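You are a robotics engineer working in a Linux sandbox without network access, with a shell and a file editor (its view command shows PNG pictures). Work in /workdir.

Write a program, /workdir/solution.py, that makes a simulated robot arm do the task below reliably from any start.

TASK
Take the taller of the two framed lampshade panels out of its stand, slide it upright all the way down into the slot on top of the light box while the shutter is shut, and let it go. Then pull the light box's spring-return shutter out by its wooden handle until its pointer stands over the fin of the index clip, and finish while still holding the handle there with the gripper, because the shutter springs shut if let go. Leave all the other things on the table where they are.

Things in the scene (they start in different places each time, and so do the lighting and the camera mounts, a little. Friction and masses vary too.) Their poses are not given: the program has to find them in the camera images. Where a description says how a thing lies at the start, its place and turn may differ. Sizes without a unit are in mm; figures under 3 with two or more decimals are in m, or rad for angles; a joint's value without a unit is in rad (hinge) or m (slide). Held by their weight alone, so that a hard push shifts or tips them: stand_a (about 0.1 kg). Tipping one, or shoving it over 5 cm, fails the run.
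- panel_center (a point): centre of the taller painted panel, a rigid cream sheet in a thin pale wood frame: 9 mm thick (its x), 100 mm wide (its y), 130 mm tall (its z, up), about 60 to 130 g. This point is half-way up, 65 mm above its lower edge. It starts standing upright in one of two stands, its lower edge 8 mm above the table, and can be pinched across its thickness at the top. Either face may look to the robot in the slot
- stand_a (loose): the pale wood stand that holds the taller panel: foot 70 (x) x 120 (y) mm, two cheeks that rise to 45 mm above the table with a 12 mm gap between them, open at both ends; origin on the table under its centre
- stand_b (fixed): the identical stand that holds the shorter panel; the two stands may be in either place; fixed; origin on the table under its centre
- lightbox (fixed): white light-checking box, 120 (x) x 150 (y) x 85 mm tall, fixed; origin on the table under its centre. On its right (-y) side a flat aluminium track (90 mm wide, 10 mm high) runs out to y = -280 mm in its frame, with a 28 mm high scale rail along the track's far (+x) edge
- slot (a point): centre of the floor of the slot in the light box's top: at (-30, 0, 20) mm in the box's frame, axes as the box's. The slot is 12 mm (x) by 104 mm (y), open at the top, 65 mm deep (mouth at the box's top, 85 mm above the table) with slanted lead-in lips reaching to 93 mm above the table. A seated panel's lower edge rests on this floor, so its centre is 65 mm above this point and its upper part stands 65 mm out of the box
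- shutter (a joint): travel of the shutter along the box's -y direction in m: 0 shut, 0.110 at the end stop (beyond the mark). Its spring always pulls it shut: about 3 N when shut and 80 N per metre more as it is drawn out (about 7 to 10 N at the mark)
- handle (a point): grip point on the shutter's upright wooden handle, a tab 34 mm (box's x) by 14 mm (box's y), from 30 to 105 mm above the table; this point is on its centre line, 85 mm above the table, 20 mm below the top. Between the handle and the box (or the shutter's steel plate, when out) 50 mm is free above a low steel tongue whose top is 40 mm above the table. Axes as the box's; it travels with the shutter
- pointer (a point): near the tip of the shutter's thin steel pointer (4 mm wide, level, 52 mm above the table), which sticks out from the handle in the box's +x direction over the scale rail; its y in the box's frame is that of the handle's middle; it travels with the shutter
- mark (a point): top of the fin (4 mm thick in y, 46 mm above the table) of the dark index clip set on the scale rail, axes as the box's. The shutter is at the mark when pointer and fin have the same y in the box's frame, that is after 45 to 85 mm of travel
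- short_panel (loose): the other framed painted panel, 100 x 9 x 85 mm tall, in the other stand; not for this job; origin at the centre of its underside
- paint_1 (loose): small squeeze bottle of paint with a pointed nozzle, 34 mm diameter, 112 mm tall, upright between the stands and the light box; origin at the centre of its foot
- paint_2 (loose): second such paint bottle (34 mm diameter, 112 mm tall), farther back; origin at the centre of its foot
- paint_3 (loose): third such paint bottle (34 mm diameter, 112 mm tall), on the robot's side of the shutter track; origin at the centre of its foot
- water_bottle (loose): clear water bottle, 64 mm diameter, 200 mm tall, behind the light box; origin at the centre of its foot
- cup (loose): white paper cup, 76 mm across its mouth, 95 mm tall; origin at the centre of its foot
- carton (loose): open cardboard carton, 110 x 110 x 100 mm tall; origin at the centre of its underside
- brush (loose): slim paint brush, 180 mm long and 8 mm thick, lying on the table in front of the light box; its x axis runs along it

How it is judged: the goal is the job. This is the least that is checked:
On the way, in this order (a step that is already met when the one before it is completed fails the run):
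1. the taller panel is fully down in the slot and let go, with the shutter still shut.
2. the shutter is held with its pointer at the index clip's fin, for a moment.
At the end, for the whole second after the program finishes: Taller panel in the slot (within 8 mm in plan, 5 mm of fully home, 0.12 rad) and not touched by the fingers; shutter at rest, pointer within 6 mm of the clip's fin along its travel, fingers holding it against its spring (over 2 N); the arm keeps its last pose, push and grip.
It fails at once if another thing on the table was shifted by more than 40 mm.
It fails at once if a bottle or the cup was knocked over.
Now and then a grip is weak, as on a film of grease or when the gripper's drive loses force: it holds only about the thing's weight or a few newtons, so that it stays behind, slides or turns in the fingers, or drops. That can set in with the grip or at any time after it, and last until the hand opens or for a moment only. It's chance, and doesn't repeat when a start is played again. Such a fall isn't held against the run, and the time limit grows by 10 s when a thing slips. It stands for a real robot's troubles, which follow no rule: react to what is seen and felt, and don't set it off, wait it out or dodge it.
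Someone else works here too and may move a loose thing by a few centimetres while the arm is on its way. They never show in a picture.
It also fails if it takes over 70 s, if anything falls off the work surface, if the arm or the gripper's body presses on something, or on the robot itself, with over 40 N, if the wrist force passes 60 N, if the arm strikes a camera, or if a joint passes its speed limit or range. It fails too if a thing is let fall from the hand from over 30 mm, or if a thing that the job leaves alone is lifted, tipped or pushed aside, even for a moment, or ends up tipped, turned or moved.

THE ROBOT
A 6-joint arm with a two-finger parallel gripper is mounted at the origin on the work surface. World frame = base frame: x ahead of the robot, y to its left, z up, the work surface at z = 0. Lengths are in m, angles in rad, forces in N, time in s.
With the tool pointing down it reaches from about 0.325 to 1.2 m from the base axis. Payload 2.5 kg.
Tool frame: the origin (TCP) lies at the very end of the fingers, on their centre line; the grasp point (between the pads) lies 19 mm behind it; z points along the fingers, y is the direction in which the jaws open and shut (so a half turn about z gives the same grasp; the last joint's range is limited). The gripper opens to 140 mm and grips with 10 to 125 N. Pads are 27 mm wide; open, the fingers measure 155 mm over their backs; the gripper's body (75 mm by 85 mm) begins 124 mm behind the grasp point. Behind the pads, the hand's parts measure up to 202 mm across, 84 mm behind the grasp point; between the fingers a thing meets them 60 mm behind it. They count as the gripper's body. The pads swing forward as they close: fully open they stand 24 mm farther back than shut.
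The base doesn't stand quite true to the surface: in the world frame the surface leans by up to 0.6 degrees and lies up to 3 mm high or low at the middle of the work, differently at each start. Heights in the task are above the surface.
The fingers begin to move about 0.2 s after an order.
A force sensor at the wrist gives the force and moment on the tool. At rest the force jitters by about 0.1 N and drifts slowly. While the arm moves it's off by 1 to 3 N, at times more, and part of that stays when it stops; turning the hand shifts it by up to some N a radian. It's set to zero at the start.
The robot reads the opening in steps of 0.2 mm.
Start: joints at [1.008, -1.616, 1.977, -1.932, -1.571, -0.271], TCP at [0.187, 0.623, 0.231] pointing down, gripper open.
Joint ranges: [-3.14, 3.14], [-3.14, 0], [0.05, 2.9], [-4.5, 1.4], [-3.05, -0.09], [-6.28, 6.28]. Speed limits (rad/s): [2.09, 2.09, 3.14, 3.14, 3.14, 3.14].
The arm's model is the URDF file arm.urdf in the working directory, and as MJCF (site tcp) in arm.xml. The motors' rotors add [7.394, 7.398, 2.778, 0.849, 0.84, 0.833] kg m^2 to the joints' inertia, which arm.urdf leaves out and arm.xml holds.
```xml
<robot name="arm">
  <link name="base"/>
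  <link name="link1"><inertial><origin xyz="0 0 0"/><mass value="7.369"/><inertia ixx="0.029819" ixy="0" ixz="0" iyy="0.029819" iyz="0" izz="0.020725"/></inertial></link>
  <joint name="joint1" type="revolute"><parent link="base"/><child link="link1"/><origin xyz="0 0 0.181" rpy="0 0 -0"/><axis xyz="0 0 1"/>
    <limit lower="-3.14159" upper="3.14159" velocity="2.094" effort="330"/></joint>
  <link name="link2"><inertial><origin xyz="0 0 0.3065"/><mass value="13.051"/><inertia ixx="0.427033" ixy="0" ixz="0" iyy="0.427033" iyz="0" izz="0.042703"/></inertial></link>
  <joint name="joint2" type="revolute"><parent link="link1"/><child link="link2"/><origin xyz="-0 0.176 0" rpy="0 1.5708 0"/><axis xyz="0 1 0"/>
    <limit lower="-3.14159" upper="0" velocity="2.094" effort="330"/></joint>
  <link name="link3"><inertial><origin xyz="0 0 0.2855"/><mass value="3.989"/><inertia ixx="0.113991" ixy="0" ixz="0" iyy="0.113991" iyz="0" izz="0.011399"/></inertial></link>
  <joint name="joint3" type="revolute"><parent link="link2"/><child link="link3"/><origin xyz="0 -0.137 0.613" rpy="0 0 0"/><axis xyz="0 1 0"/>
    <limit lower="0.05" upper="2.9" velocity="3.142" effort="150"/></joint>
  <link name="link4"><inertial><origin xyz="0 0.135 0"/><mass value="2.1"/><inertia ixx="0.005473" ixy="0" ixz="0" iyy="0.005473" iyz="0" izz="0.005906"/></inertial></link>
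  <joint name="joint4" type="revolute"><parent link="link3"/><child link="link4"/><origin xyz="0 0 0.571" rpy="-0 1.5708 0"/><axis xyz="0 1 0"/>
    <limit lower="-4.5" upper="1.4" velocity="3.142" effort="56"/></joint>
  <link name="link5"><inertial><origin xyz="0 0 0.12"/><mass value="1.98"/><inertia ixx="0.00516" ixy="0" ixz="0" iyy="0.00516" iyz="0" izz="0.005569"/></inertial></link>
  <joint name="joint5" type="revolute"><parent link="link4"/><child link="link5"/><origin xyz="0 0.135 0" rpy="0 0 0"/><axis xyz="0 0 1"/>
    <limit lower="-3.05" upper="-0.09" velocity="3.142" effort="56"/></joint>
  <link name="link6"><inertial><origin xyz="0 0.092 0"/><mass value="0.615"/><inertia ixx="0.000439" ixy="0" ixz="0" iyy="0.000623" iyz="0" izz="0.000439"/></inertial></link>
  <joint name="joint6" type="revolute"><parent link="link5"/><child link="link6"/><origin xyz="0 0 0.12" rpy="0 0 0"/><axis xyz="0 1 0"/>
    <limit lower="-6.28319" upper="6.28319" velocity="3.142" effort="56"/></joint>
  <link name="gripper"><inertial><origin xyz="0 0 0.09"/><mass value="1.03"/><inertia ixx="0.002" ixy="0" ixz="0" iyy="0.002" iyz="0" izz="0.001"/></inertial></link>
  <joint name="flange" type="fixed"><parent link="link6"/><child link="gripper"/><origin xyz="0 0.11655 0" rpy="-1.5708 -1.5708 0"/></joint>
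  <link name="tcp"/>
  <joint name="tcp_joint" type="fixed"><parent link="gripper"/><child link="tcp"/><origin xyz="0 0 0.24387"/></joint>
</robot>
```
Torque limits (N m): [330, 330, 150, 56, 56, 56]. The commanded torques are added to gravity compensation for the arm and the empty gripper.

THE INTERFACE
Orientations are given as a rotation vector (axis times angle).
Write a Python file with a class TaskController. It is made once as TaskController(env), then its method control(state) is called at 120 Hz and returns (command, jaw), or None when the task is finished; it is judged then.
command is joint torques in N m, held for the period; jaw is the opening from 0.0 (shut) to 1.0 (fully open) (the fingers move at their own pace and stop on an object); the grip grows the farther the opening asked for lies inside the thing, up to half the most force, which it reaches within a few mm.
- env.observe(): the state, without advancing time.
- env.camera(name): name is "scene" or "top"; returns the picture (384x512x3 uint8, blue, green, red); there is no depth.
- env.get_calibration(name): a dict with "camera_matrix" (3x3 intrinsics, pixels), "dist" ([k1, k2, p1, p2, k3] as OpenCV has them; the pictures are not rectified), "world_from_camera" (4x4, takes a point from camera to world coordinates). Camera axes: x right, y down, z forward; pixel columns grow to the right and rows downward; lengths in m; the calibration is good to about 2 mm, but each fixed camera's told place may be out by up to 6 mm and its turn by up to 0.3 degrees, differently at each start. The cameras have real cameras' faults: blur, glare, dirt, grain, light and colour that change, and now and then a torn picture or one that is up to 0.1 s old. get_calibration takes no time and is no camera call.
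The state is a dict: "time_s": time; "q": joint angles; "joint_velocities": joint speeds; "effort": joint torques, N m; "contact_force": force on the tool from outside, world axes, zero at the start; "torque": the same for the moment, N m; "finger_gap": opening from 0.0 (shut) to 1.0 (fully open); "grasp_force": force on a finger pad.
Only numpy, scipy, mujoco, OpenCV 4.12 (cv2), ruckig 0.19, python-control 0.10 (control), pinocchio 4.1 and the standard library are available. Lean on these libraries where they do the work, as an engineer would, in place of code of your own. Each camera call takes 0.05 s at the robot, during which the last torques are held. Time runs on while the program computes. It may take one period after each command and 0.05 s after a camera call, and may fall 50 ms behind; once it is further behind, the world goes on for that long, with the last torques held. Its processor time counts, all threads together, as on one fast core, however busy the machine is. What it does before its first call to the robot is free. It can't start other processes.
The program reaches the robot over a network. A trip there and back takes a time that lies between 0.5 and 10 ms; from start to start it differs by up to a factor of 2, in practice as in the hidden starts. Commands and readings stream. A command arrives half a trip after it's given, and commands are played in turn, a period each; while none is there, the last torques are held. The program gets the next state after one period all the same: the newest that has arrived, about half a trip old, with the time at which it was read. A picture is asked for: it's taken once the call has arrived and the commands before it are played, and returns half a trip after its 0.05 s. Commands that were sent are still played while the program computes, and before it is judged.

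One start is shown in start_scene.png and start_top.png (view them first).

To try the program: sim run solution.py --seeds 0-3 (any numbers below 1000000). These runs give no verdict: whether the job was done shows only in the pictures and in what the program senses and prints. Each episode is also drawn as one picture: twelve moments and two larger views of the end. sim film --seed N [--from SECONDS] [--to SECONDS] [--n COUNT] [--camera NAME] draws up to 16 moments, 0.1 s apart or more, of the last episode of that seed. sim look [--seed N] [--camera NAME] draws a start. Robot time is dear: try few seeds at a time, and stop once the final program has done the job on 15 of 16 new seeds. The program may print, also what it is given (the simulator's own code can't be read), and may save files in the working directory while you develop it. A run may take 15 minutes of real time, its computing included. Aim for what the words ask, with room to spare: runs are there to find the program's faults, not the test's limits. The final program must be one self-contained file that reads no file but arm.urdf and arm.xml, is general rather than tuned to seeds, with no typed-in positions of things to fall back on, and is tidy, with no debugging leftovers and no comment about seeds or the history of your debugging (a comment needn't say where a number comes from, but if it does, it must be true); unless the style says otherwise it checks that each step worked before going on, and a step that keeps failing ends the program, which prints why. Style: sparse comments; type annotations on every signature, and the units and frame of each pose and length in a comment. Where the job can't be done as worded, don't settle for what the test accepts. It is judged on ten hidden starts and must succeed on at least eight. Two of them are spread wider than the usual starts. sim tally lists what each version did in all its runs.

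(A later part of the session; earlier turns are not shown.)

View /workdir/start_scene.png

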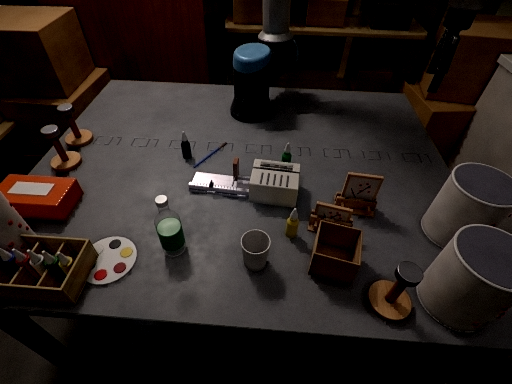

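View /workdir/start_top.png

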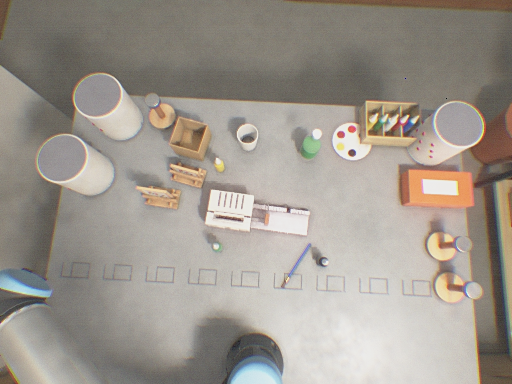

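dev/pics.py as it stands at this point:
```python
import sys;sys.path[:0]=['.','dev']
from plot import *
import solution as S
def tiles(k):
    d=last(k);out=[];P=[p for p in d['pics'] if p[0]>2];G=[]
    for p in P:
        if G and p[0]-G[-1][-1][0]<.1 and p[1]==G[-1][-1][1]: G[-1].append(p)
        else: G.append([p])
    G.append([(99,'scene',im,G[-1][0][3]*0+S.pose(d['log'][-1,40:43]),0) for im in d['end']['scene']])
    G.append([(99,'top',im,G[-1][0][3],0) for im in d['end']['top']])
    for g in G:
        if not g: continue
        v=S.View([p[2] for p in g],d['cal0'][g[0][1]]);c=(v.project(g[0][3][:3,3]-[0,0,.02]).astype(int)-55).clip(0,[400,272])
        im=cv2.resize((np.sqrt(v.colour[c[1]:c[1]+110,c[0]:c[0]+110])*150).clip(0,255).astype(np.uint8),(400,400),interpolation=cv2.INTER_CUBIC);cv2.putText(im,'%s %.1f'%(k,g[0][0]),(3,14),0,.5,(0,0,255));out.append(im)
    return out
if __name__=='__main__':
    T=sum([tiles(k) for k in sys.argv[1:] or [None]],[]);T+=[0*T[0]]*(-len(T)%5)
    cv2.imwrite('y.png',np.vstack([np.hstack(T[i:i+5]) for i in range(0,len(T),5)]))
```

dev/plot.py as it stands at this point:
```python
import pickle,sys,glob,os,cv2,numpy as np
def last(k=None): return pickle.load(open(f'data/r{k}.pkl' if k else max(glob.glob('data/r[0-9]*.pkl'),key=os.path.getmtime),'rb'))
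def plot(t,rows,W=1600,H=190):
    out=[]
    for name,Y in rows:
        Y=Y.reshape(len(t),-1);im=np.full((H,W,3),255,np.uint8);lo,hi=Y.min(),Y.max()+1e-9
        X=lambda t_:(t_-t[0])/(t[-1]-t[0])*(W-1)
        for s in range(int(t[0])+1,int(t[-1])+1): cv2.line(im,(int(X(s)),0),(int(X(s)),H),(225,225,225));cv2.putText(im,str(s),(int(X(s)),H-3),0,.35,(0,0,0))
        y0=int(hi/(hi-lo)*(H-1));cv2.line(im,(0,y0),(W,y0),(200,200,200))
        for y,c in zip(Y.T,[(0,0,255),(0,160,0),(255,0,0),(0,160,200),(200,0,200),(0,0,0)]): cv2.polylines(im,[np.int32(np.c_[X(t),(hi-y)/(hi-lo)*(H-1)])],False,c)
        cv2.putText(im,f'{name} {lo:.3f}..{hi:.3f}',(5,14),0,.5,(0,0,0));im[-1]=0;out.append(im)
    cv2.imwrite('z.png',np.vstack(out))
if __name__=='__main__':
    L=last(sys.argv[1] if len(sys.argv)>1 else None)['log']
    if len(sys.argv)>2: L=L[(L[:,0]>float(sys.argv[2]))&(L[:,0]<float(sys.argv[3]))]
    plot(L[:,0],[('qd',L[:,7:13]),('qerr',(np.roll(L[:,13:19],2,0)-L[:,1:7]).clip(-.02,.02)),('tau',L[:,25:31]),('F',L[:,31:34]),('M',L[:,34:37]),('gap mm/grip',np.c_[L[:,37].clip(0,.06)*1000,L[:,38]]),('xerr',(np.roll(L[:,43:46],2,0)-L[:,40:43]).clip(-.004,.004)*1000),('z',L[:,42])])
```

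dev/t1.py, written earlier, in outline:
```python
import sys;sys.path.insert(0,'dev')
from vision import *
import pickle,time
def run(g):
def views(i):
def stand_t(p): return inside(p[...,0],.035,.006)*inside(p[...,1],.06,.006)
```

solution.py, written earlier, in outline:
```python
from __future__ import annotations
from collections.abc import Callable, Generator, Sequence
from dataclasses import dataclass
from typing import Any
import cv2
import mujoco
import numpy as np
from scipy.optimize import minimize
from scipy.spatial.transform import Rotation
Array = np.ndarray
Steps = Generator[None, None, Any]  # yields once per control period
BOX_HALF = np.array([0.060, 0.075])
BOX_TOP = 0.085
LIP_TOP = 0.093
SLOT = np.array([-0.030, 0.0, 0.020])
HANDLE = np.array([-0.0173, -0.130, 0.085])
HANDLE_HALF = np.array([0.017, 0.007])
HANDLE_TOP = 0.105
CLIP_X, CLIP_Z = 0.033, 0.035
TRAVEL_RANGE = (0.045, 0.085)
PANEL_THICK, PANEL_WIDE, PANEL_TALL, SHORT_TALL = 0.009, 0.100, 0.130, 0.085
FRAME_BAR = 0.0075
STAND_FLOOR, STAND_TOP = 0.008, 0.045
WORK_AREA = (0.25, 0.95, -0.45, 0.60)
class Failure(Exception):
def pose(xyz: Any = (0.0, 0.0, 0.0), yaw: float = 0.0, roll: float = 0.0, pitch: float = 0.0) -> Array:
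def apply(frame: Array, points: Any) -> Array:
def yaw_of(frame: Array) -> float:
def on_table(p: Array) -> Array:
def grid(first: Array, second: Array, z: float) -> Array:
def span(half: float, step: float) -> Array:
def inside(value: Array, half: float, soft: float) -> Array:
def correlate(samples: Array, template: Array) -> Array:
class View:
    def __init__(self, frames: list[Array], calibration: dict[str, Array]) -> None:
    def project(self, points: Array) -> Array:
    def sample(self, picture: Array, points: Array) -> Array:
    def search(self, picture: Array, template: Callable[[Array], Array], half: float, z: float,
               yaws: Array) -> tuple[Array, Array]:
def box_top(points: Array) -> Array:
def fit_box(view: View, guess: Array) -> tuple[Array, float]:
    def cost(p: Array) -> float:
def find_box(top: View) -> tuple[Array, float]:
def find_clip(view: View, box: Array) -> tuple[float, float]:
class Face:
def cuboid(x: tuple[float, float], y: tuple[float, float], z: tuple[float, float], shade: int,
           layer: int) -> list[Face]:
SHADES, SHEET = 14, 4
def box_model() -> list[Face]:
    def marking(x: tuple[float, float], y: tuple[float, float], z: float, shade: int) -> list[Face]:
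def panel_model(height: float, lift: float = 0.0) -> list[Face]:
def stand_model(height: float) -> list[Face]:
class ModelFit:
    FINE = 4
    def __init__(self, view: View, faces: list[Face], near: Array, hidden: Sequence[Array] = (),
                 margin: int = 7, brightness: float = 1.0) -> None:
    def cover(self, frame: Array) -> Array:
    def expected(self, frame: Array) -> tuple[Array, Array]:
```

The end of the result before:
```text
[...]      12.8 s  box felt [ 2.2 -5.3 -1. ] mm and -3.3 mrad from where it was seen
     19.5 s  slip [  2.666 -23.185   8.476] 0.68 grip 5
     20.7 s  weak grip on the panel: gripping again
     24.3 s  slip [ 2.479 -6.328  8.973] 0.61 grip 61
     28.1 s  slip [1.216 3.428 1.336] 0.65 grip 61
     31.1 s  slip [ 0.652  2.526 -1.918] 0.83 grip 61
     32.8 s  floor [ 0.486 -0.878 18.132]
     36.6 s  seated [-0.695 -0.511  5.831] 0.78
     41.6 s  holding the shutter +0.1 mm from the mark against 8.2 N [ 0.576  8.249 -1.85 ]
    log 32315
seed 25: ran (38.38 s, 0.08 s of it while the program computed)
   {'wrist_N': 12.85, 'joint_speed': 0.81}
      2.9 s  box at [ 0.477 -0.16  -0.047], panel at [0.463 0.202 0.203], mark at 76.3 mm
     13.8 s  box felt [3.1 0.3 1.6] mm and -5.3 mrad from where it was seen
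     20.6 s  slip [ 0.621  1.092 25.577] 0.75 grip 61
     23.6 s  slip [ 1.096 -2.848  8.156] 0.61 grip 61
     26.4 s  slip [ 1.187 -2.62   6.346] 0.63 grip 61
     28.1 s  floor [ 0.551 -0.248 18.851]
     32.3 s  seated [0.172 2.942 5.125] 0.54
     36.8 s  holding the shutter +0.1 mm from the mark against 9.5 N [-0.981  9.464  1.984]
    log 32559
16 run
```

```bash
cd /workdir; python - <<'E'
import sys;sys.path[:0]=['.','dev']
from pics import *
T=tiles('33424')[:5]+tiles('31801')[1:6]+tiles('32712')[:5]
cv2.imwrite('y.png',np.vstack([np.hstack(T[i:i+5]) for i in range(0,len(T),5)]))
R=[]
for k in('31089','31392','32145','32315'):
    L=last(k)['log'];t=np.arange(17,30,1/120);f=lambda c:np.interp(t,L[:,0],L[:,c])
    R+=[(k+' grip,gap,z/4',np.c_[f(38),f(37)*1e3,f(42)*250]),('Fz',f(33).clip(-4,8))]
plot(t,R,H=150)
E
```

View /workdir/y.png

View /workdir/z.png

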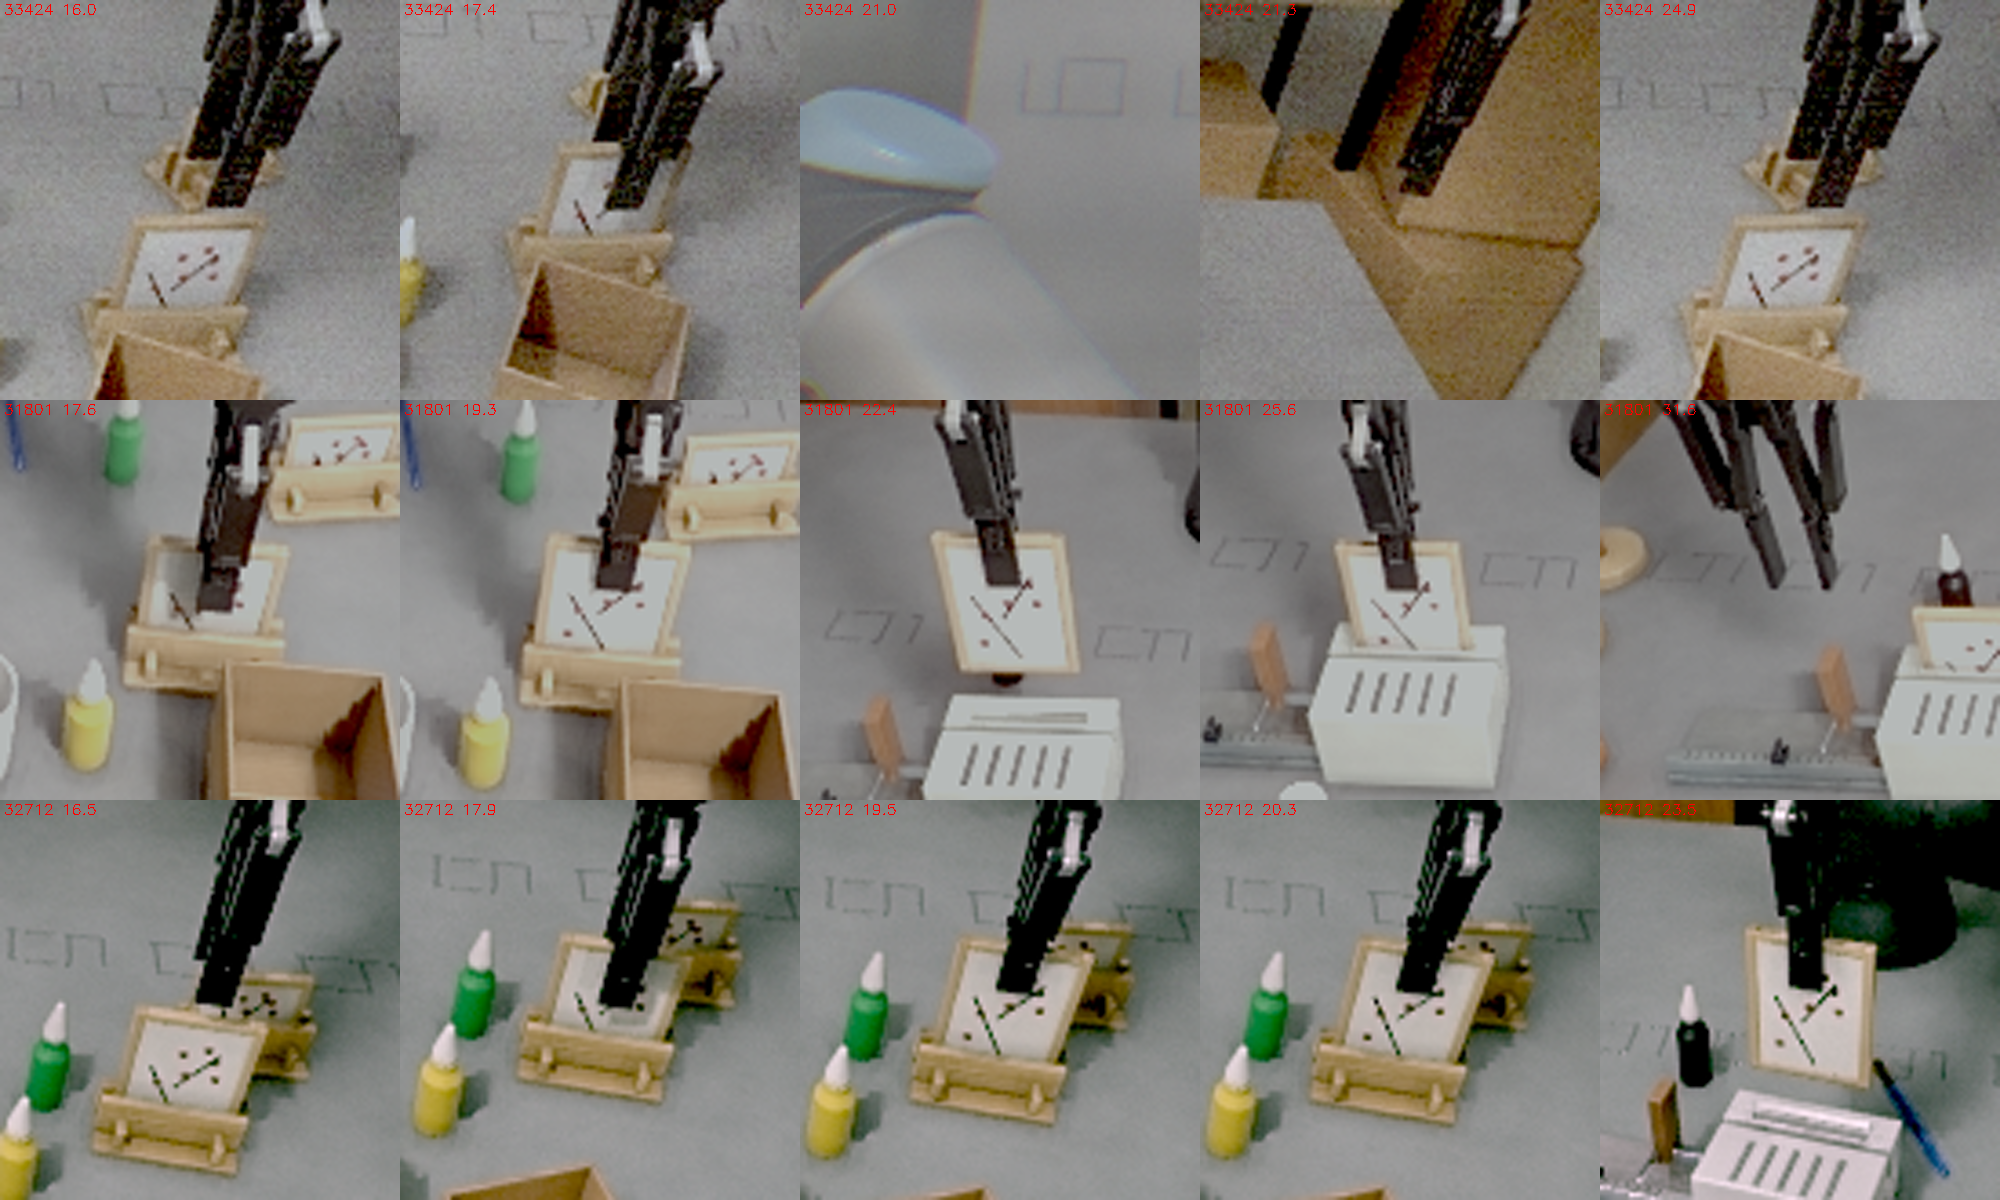

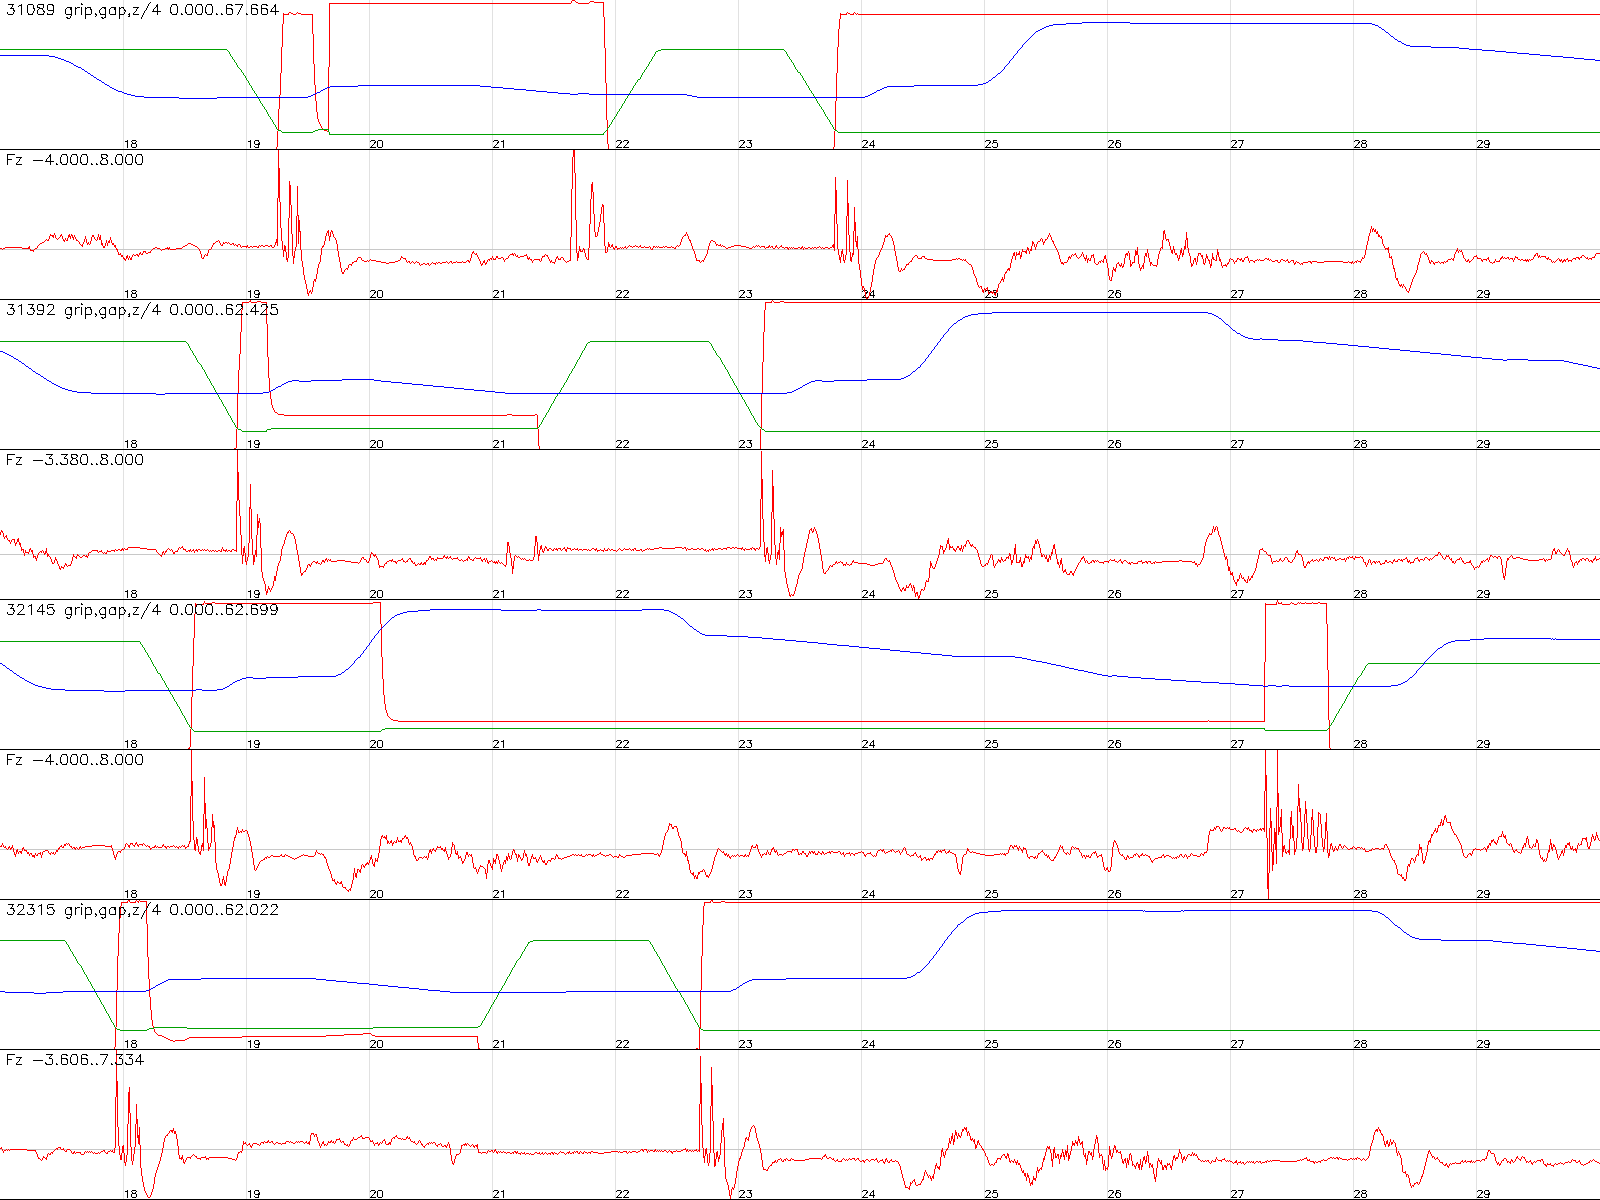

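```bash
cd /workdir; cat > dev/diff.py <<'E'
import sys;sys.path[:0]=['.','dev']
from plot import *
from solution import *
T=[]
for k in sys.argv[1:]:
    d=last(k);a=View([p[2] for p in d['pics'] if p[1]=='scene'][:5],d['cal0']['scene']);b=View(d['end']['scene'],d['cal0']['scene'])
    g=lambda v:(np.sqrt(v.colour.mean(-1))*150).clip(0,255).astype(np.uint8)[110:310,120:440]
    im=cv2.resize(cv2.merge([g(b),g(b),g(a)]),None,fx=1.55,fy=1.55,interpolation=cv2.INTER_CUBIC);cv2.putText(im,k,(3,14),0,.5,(0,255,255));T.append(im)
T+=[0*T[0]]*(-len(T)%4);cv2.imwrite('y.png',np.vstack([np.hstack(T[i:i+4]) for i in range(0,len(T),4)]))
E
python dev/diff.py $(ls data/r[0-9]* | tr -dc '0-9\n')
```

View /workdir/y.png

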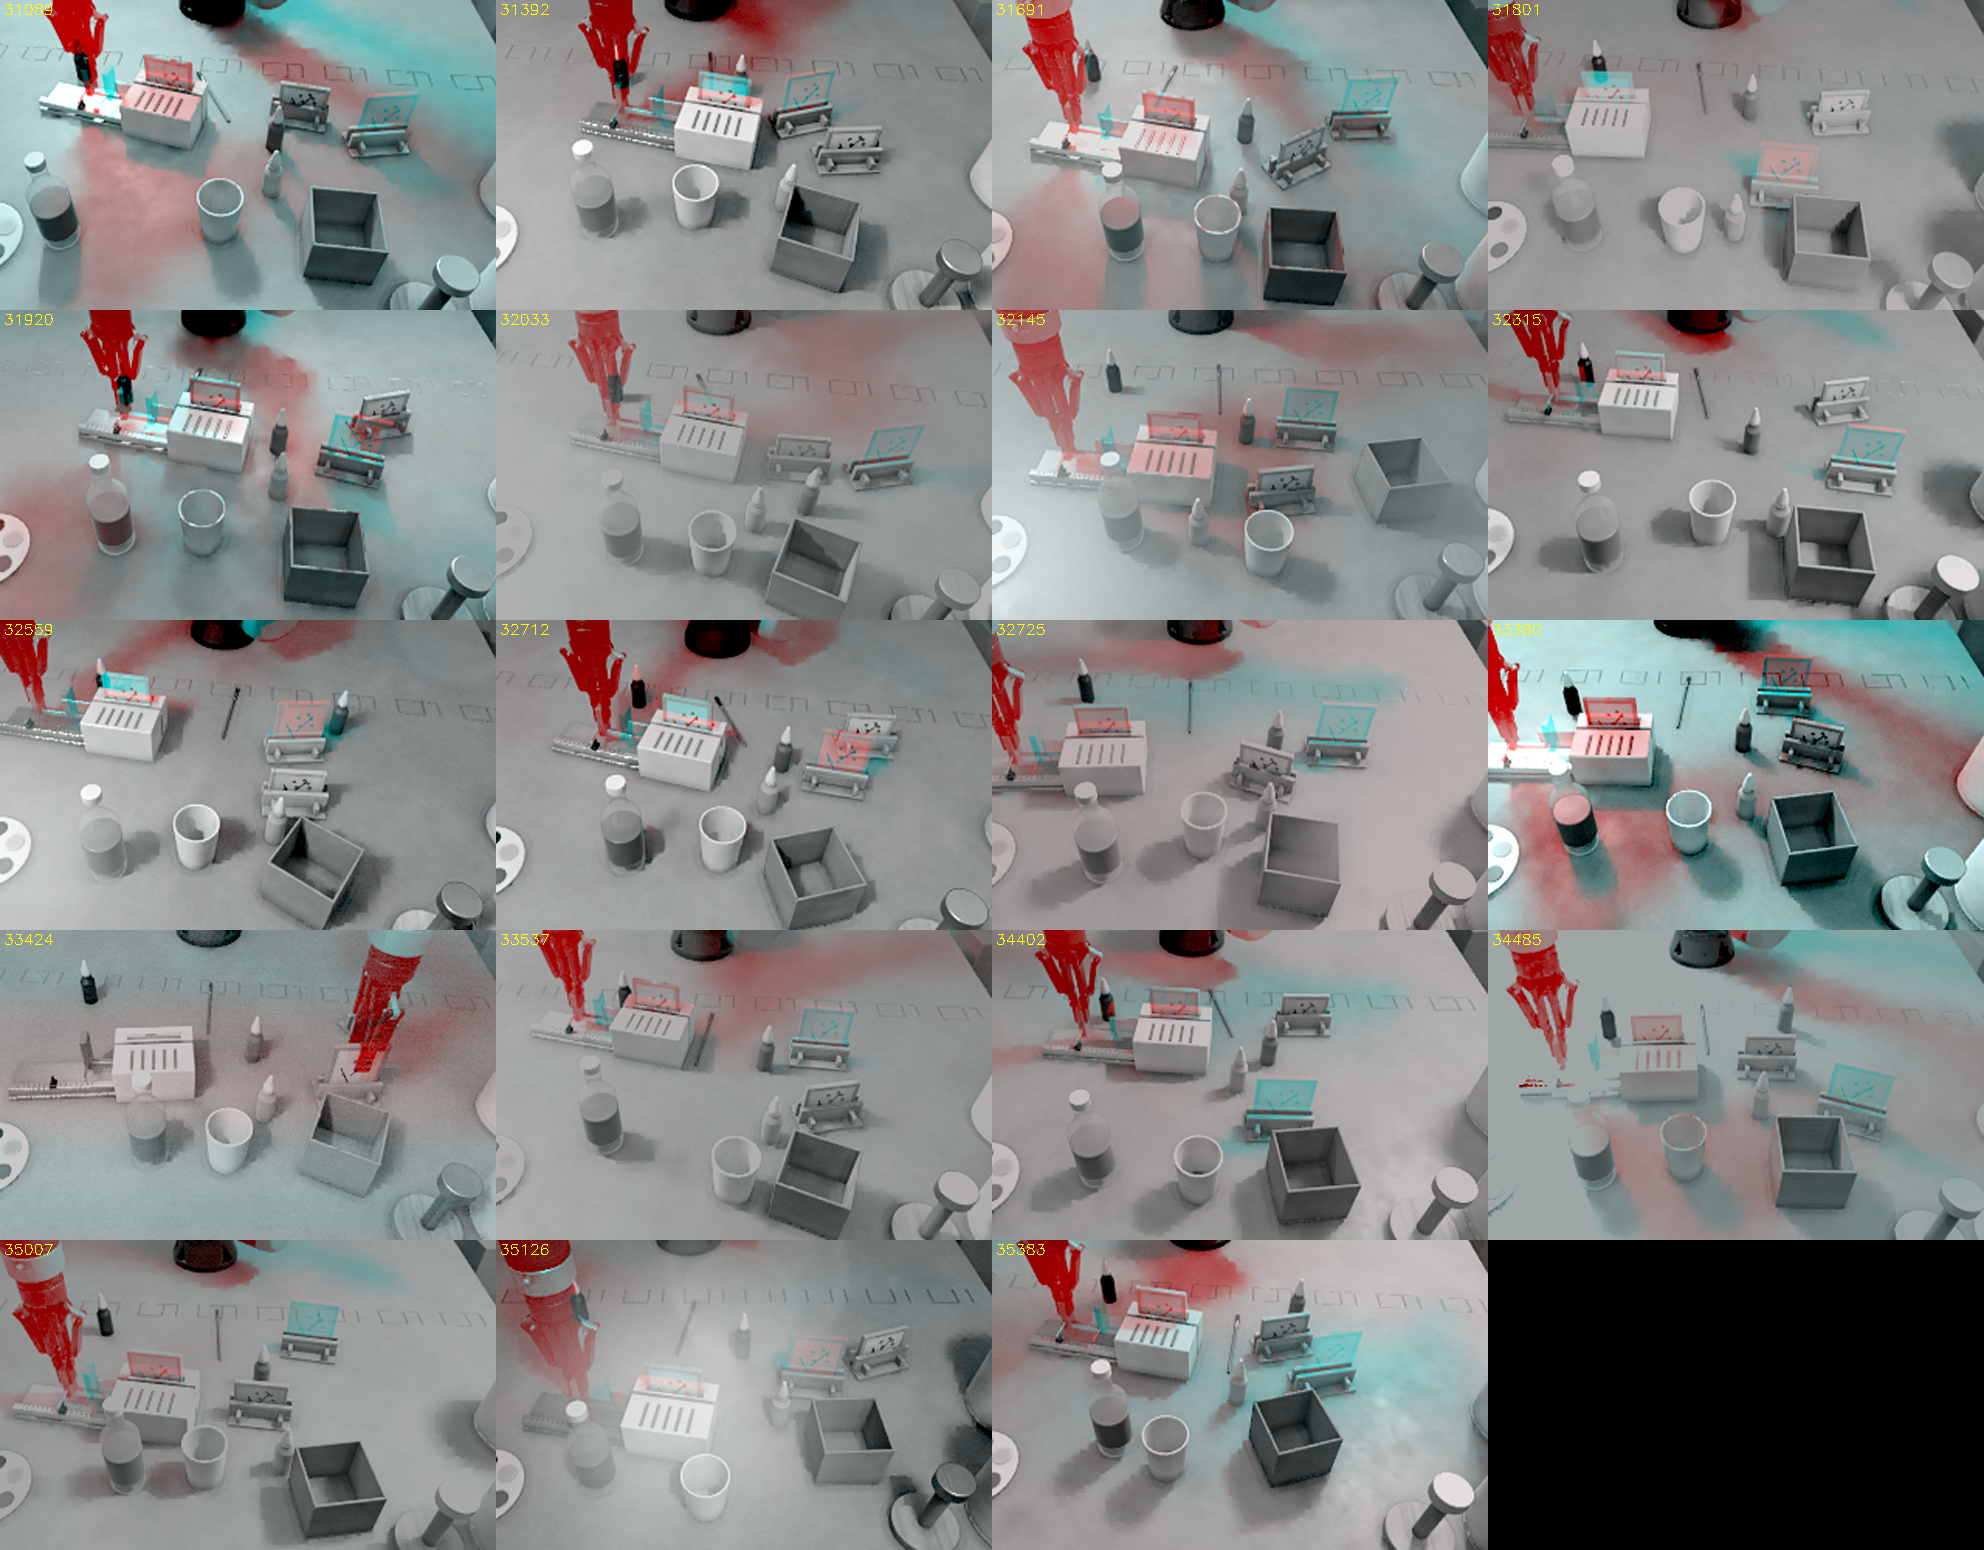

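```bash
cd /workdir; cat > dev/t8.py <<'E'
import sys;sys.path[:0]=['.','dev']
from plot import *
from solution import *
from t1 import run
np.set_printoptions(precision=2,suppress=True,linewidth=220)
def groups(d):
    G=[]
    for p in d['pics']:
        if G and p[0]-G[-1][-1][0]<.09 and p[1]==G[-1][-1][1]: G[-1].append(p)
        else: G.append([p])
    return G
def hp(v):
    c=np.sqrt(v.colour+.02);return cv2.GaussianBlur(c,(0,0),.7)-cv2.GaussianBlur(c,(0,0),2)
def sc2(f,T):
    w,near=f.expected(T);cover=f.cover(T);fr=(1-cover[...,0]-cover[...,SHEET])[near]
    X=f.colour[near];X=np.c_[X,np.ones(len(X))];b=np.linalg.lstsq(X,fr,rcond=None)[0]
    c=f.colour;out=[correlate(f.wood[near],w[near]),correlate(X@b,fr)]
    y=(c[...,2]+c[...,1])/2-c[...,0];out.append(correlate(y[near],w[near]));y=c[...,1]-c[...,0];out.append(correlate(y[near],w[near]))
    return out
if __name__=='__main__':
 for fn in sorted(glob.glob('data/r[0-9]*.pkl')):
    d=pickle.load(open(fn,'rb'));G=groups(d);cal=d['vars']['calibration']['scene'];B=d['vars']['box'];sh=d['vars']['shift']
    V=lambda g:View([p[2] for p in g],cal);v0=V(G[1]);tx=d['text'][0][1];p=np.array(tx.split('panel at [')[1].split(']')[0].split(),float)
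    p,_=run(fit_stand(v0,.13,p,.006));o=[]
    for g in G[2:4]:
        v=V(g);a=Arm();a.hand=g[1][3];a.gap=g[0][4]
        m=np.zeros(v.grey.shape,np.uint8);cv2.fillConvexPoly(m,cv2.convexHull(np.int32(v.project(block(on_table(p),(-.005,.005),(-.054,.054),(.035,.142)))+.5)),1)
        for h in a.outline(): cv2.fillConvexPoly(m,cv2.convexHull(np.int32(v.project(h-sh)+.5)),0)
        m=cv2.erode(m,np.ones((3,3)))|0 if 0 else m
        A,Bq=hp(v0),hp(v);m=m>0
        S=np.array([[correlate(np.roll(A,(i,j),(0,1))[m].ravel(),Bq[m].ravel()) for j in range(-8,9)] for i in range(-8,9)]);s0=S[8,8];s1=max(S[8,7],S[8,9]);S[7:10,7:10]=0;o+=[s0,s1,S.max()]
    c=TaskController.__new__(TaskController);c.box=B;seat=B@pose(SLOT);r=[]
    for v in(V(G[-1]),v0):
        v.frame=shifted(v.frame,sh);f=ModelFit(v,panel_model(.13),seat,c.box_outline());r+=list(np.max([sc2(f,seat@pose((0,y,z))) for y in(-.002,0,.002) for z in(-.003,0,.003)],0))
    print(fn[6:11],np.array(o),np.array(r[:4]),np.array(r[4:]))
E
python dev/t8.py
```

```text
31089 [0.99 0.81 0.48 0.98 0.75 0.36] [0.8  0.89 0.85 0.83] [0.03 0.23 0.04 0.07]
31392 [1.   0.7  0.44 0.99 0.68 0.38] [0.76 0.83 0.69 0.44] [-0.11  0.19  0.02  0.09]
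31691 [0.98 0.73 0.35 0.96 0.66 0.44] [0.86 0.89 0.87 0.85] [ 0.04  0.23 -0.02 -0.02]
31801 [0.95 0.65 0.15 0.82 0.54 0.35] [0.33 0.91 0.67 0.79] [0.1  0.2  0.1  0.01]
31920 [0.94 0.75 0.37 0.94 0.71 0.31] [0.76 0.78 0.77 0.73] [-0.03  0.3  -0.07 -0.07]
32033 [1.   0.69 0.44 0.98 0.62 0.53] [0.89 0.85 0.92 0.9 ] [-0.08  0.32 -0.1  -0.09]
32145 [0.99 0.76 0.44 0.99 0.7  0.4 ] [0.82 0.86 0.81 0.74] [0.01 0.28 0.07 0.09]
32315 [0.99 0.85 0.6  0.97 0.83 0.55] [0.79 0.88 0.88 0.89] [-0.05  0.18 -0.05 -0.04]
32559 [0.95 0.65 0.28 0.9  0.59 0.28] [0.55 0.84 0.85 0.85] [-0.01  0.21 -0.03 -0.01]
32712 [0.96 0.68 0.23 0.94 0.67 0.26] [0.78 0.91 0.83 0.65] [-0.1   0.25 -0.11  0.02]
32725 [0.96 0.76 0.43 0.95 0.73 0.32] [0.61 0.85 0.74 0.78] [-0.07  0.19  0.06  0.08]
33380 [0.97 0.69 0.43 0.95 0.6  0.41] [0.78 0.88 0.84 0.83] [-0.08  0.27 -0.06 -0.05]
33424 [0.97 0.7  0.28 0.93 0.6  0.32] [ 0.06  0.32  0.06 -0.02] [-0.05  0.22  0.08  0.08]
33537 [1.   0.74 0.41 0.99 0.7  0.34] [0.84 0.89 0.92 0.92] [-0.1   0.25 -0.03 -0.01]
34402 [0.95 0.72 0.37 0.85 0.6  0.52] [0.78 0.9  0.84 0.83] [0.03 0.23 0.04 0.05]
34485 [1.   0.77 0.37 0.94 0.7  0.29] [0.74 0.7  0.79 0.79] [0.02 0.21 0.01 0.01]
35007 [0.99 0.81 0.56 0.99 0.8  0.54] [0.81 0.9  0.87 0.87] [-0.    0.24  0.01  0.  ]
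35126 [0.94 0.68 0.26 0.83 0.57 0.3 ] [0.74 0.9  0.79 0.66] [-0.04  0.32 -0.15 -0.14]
35383 [0.91 0.72 0.38 0.84 0.65 0.29] [0.77 0.87 0.85 0.84] [-0.01  0.22 -0.02 -0.02]
```

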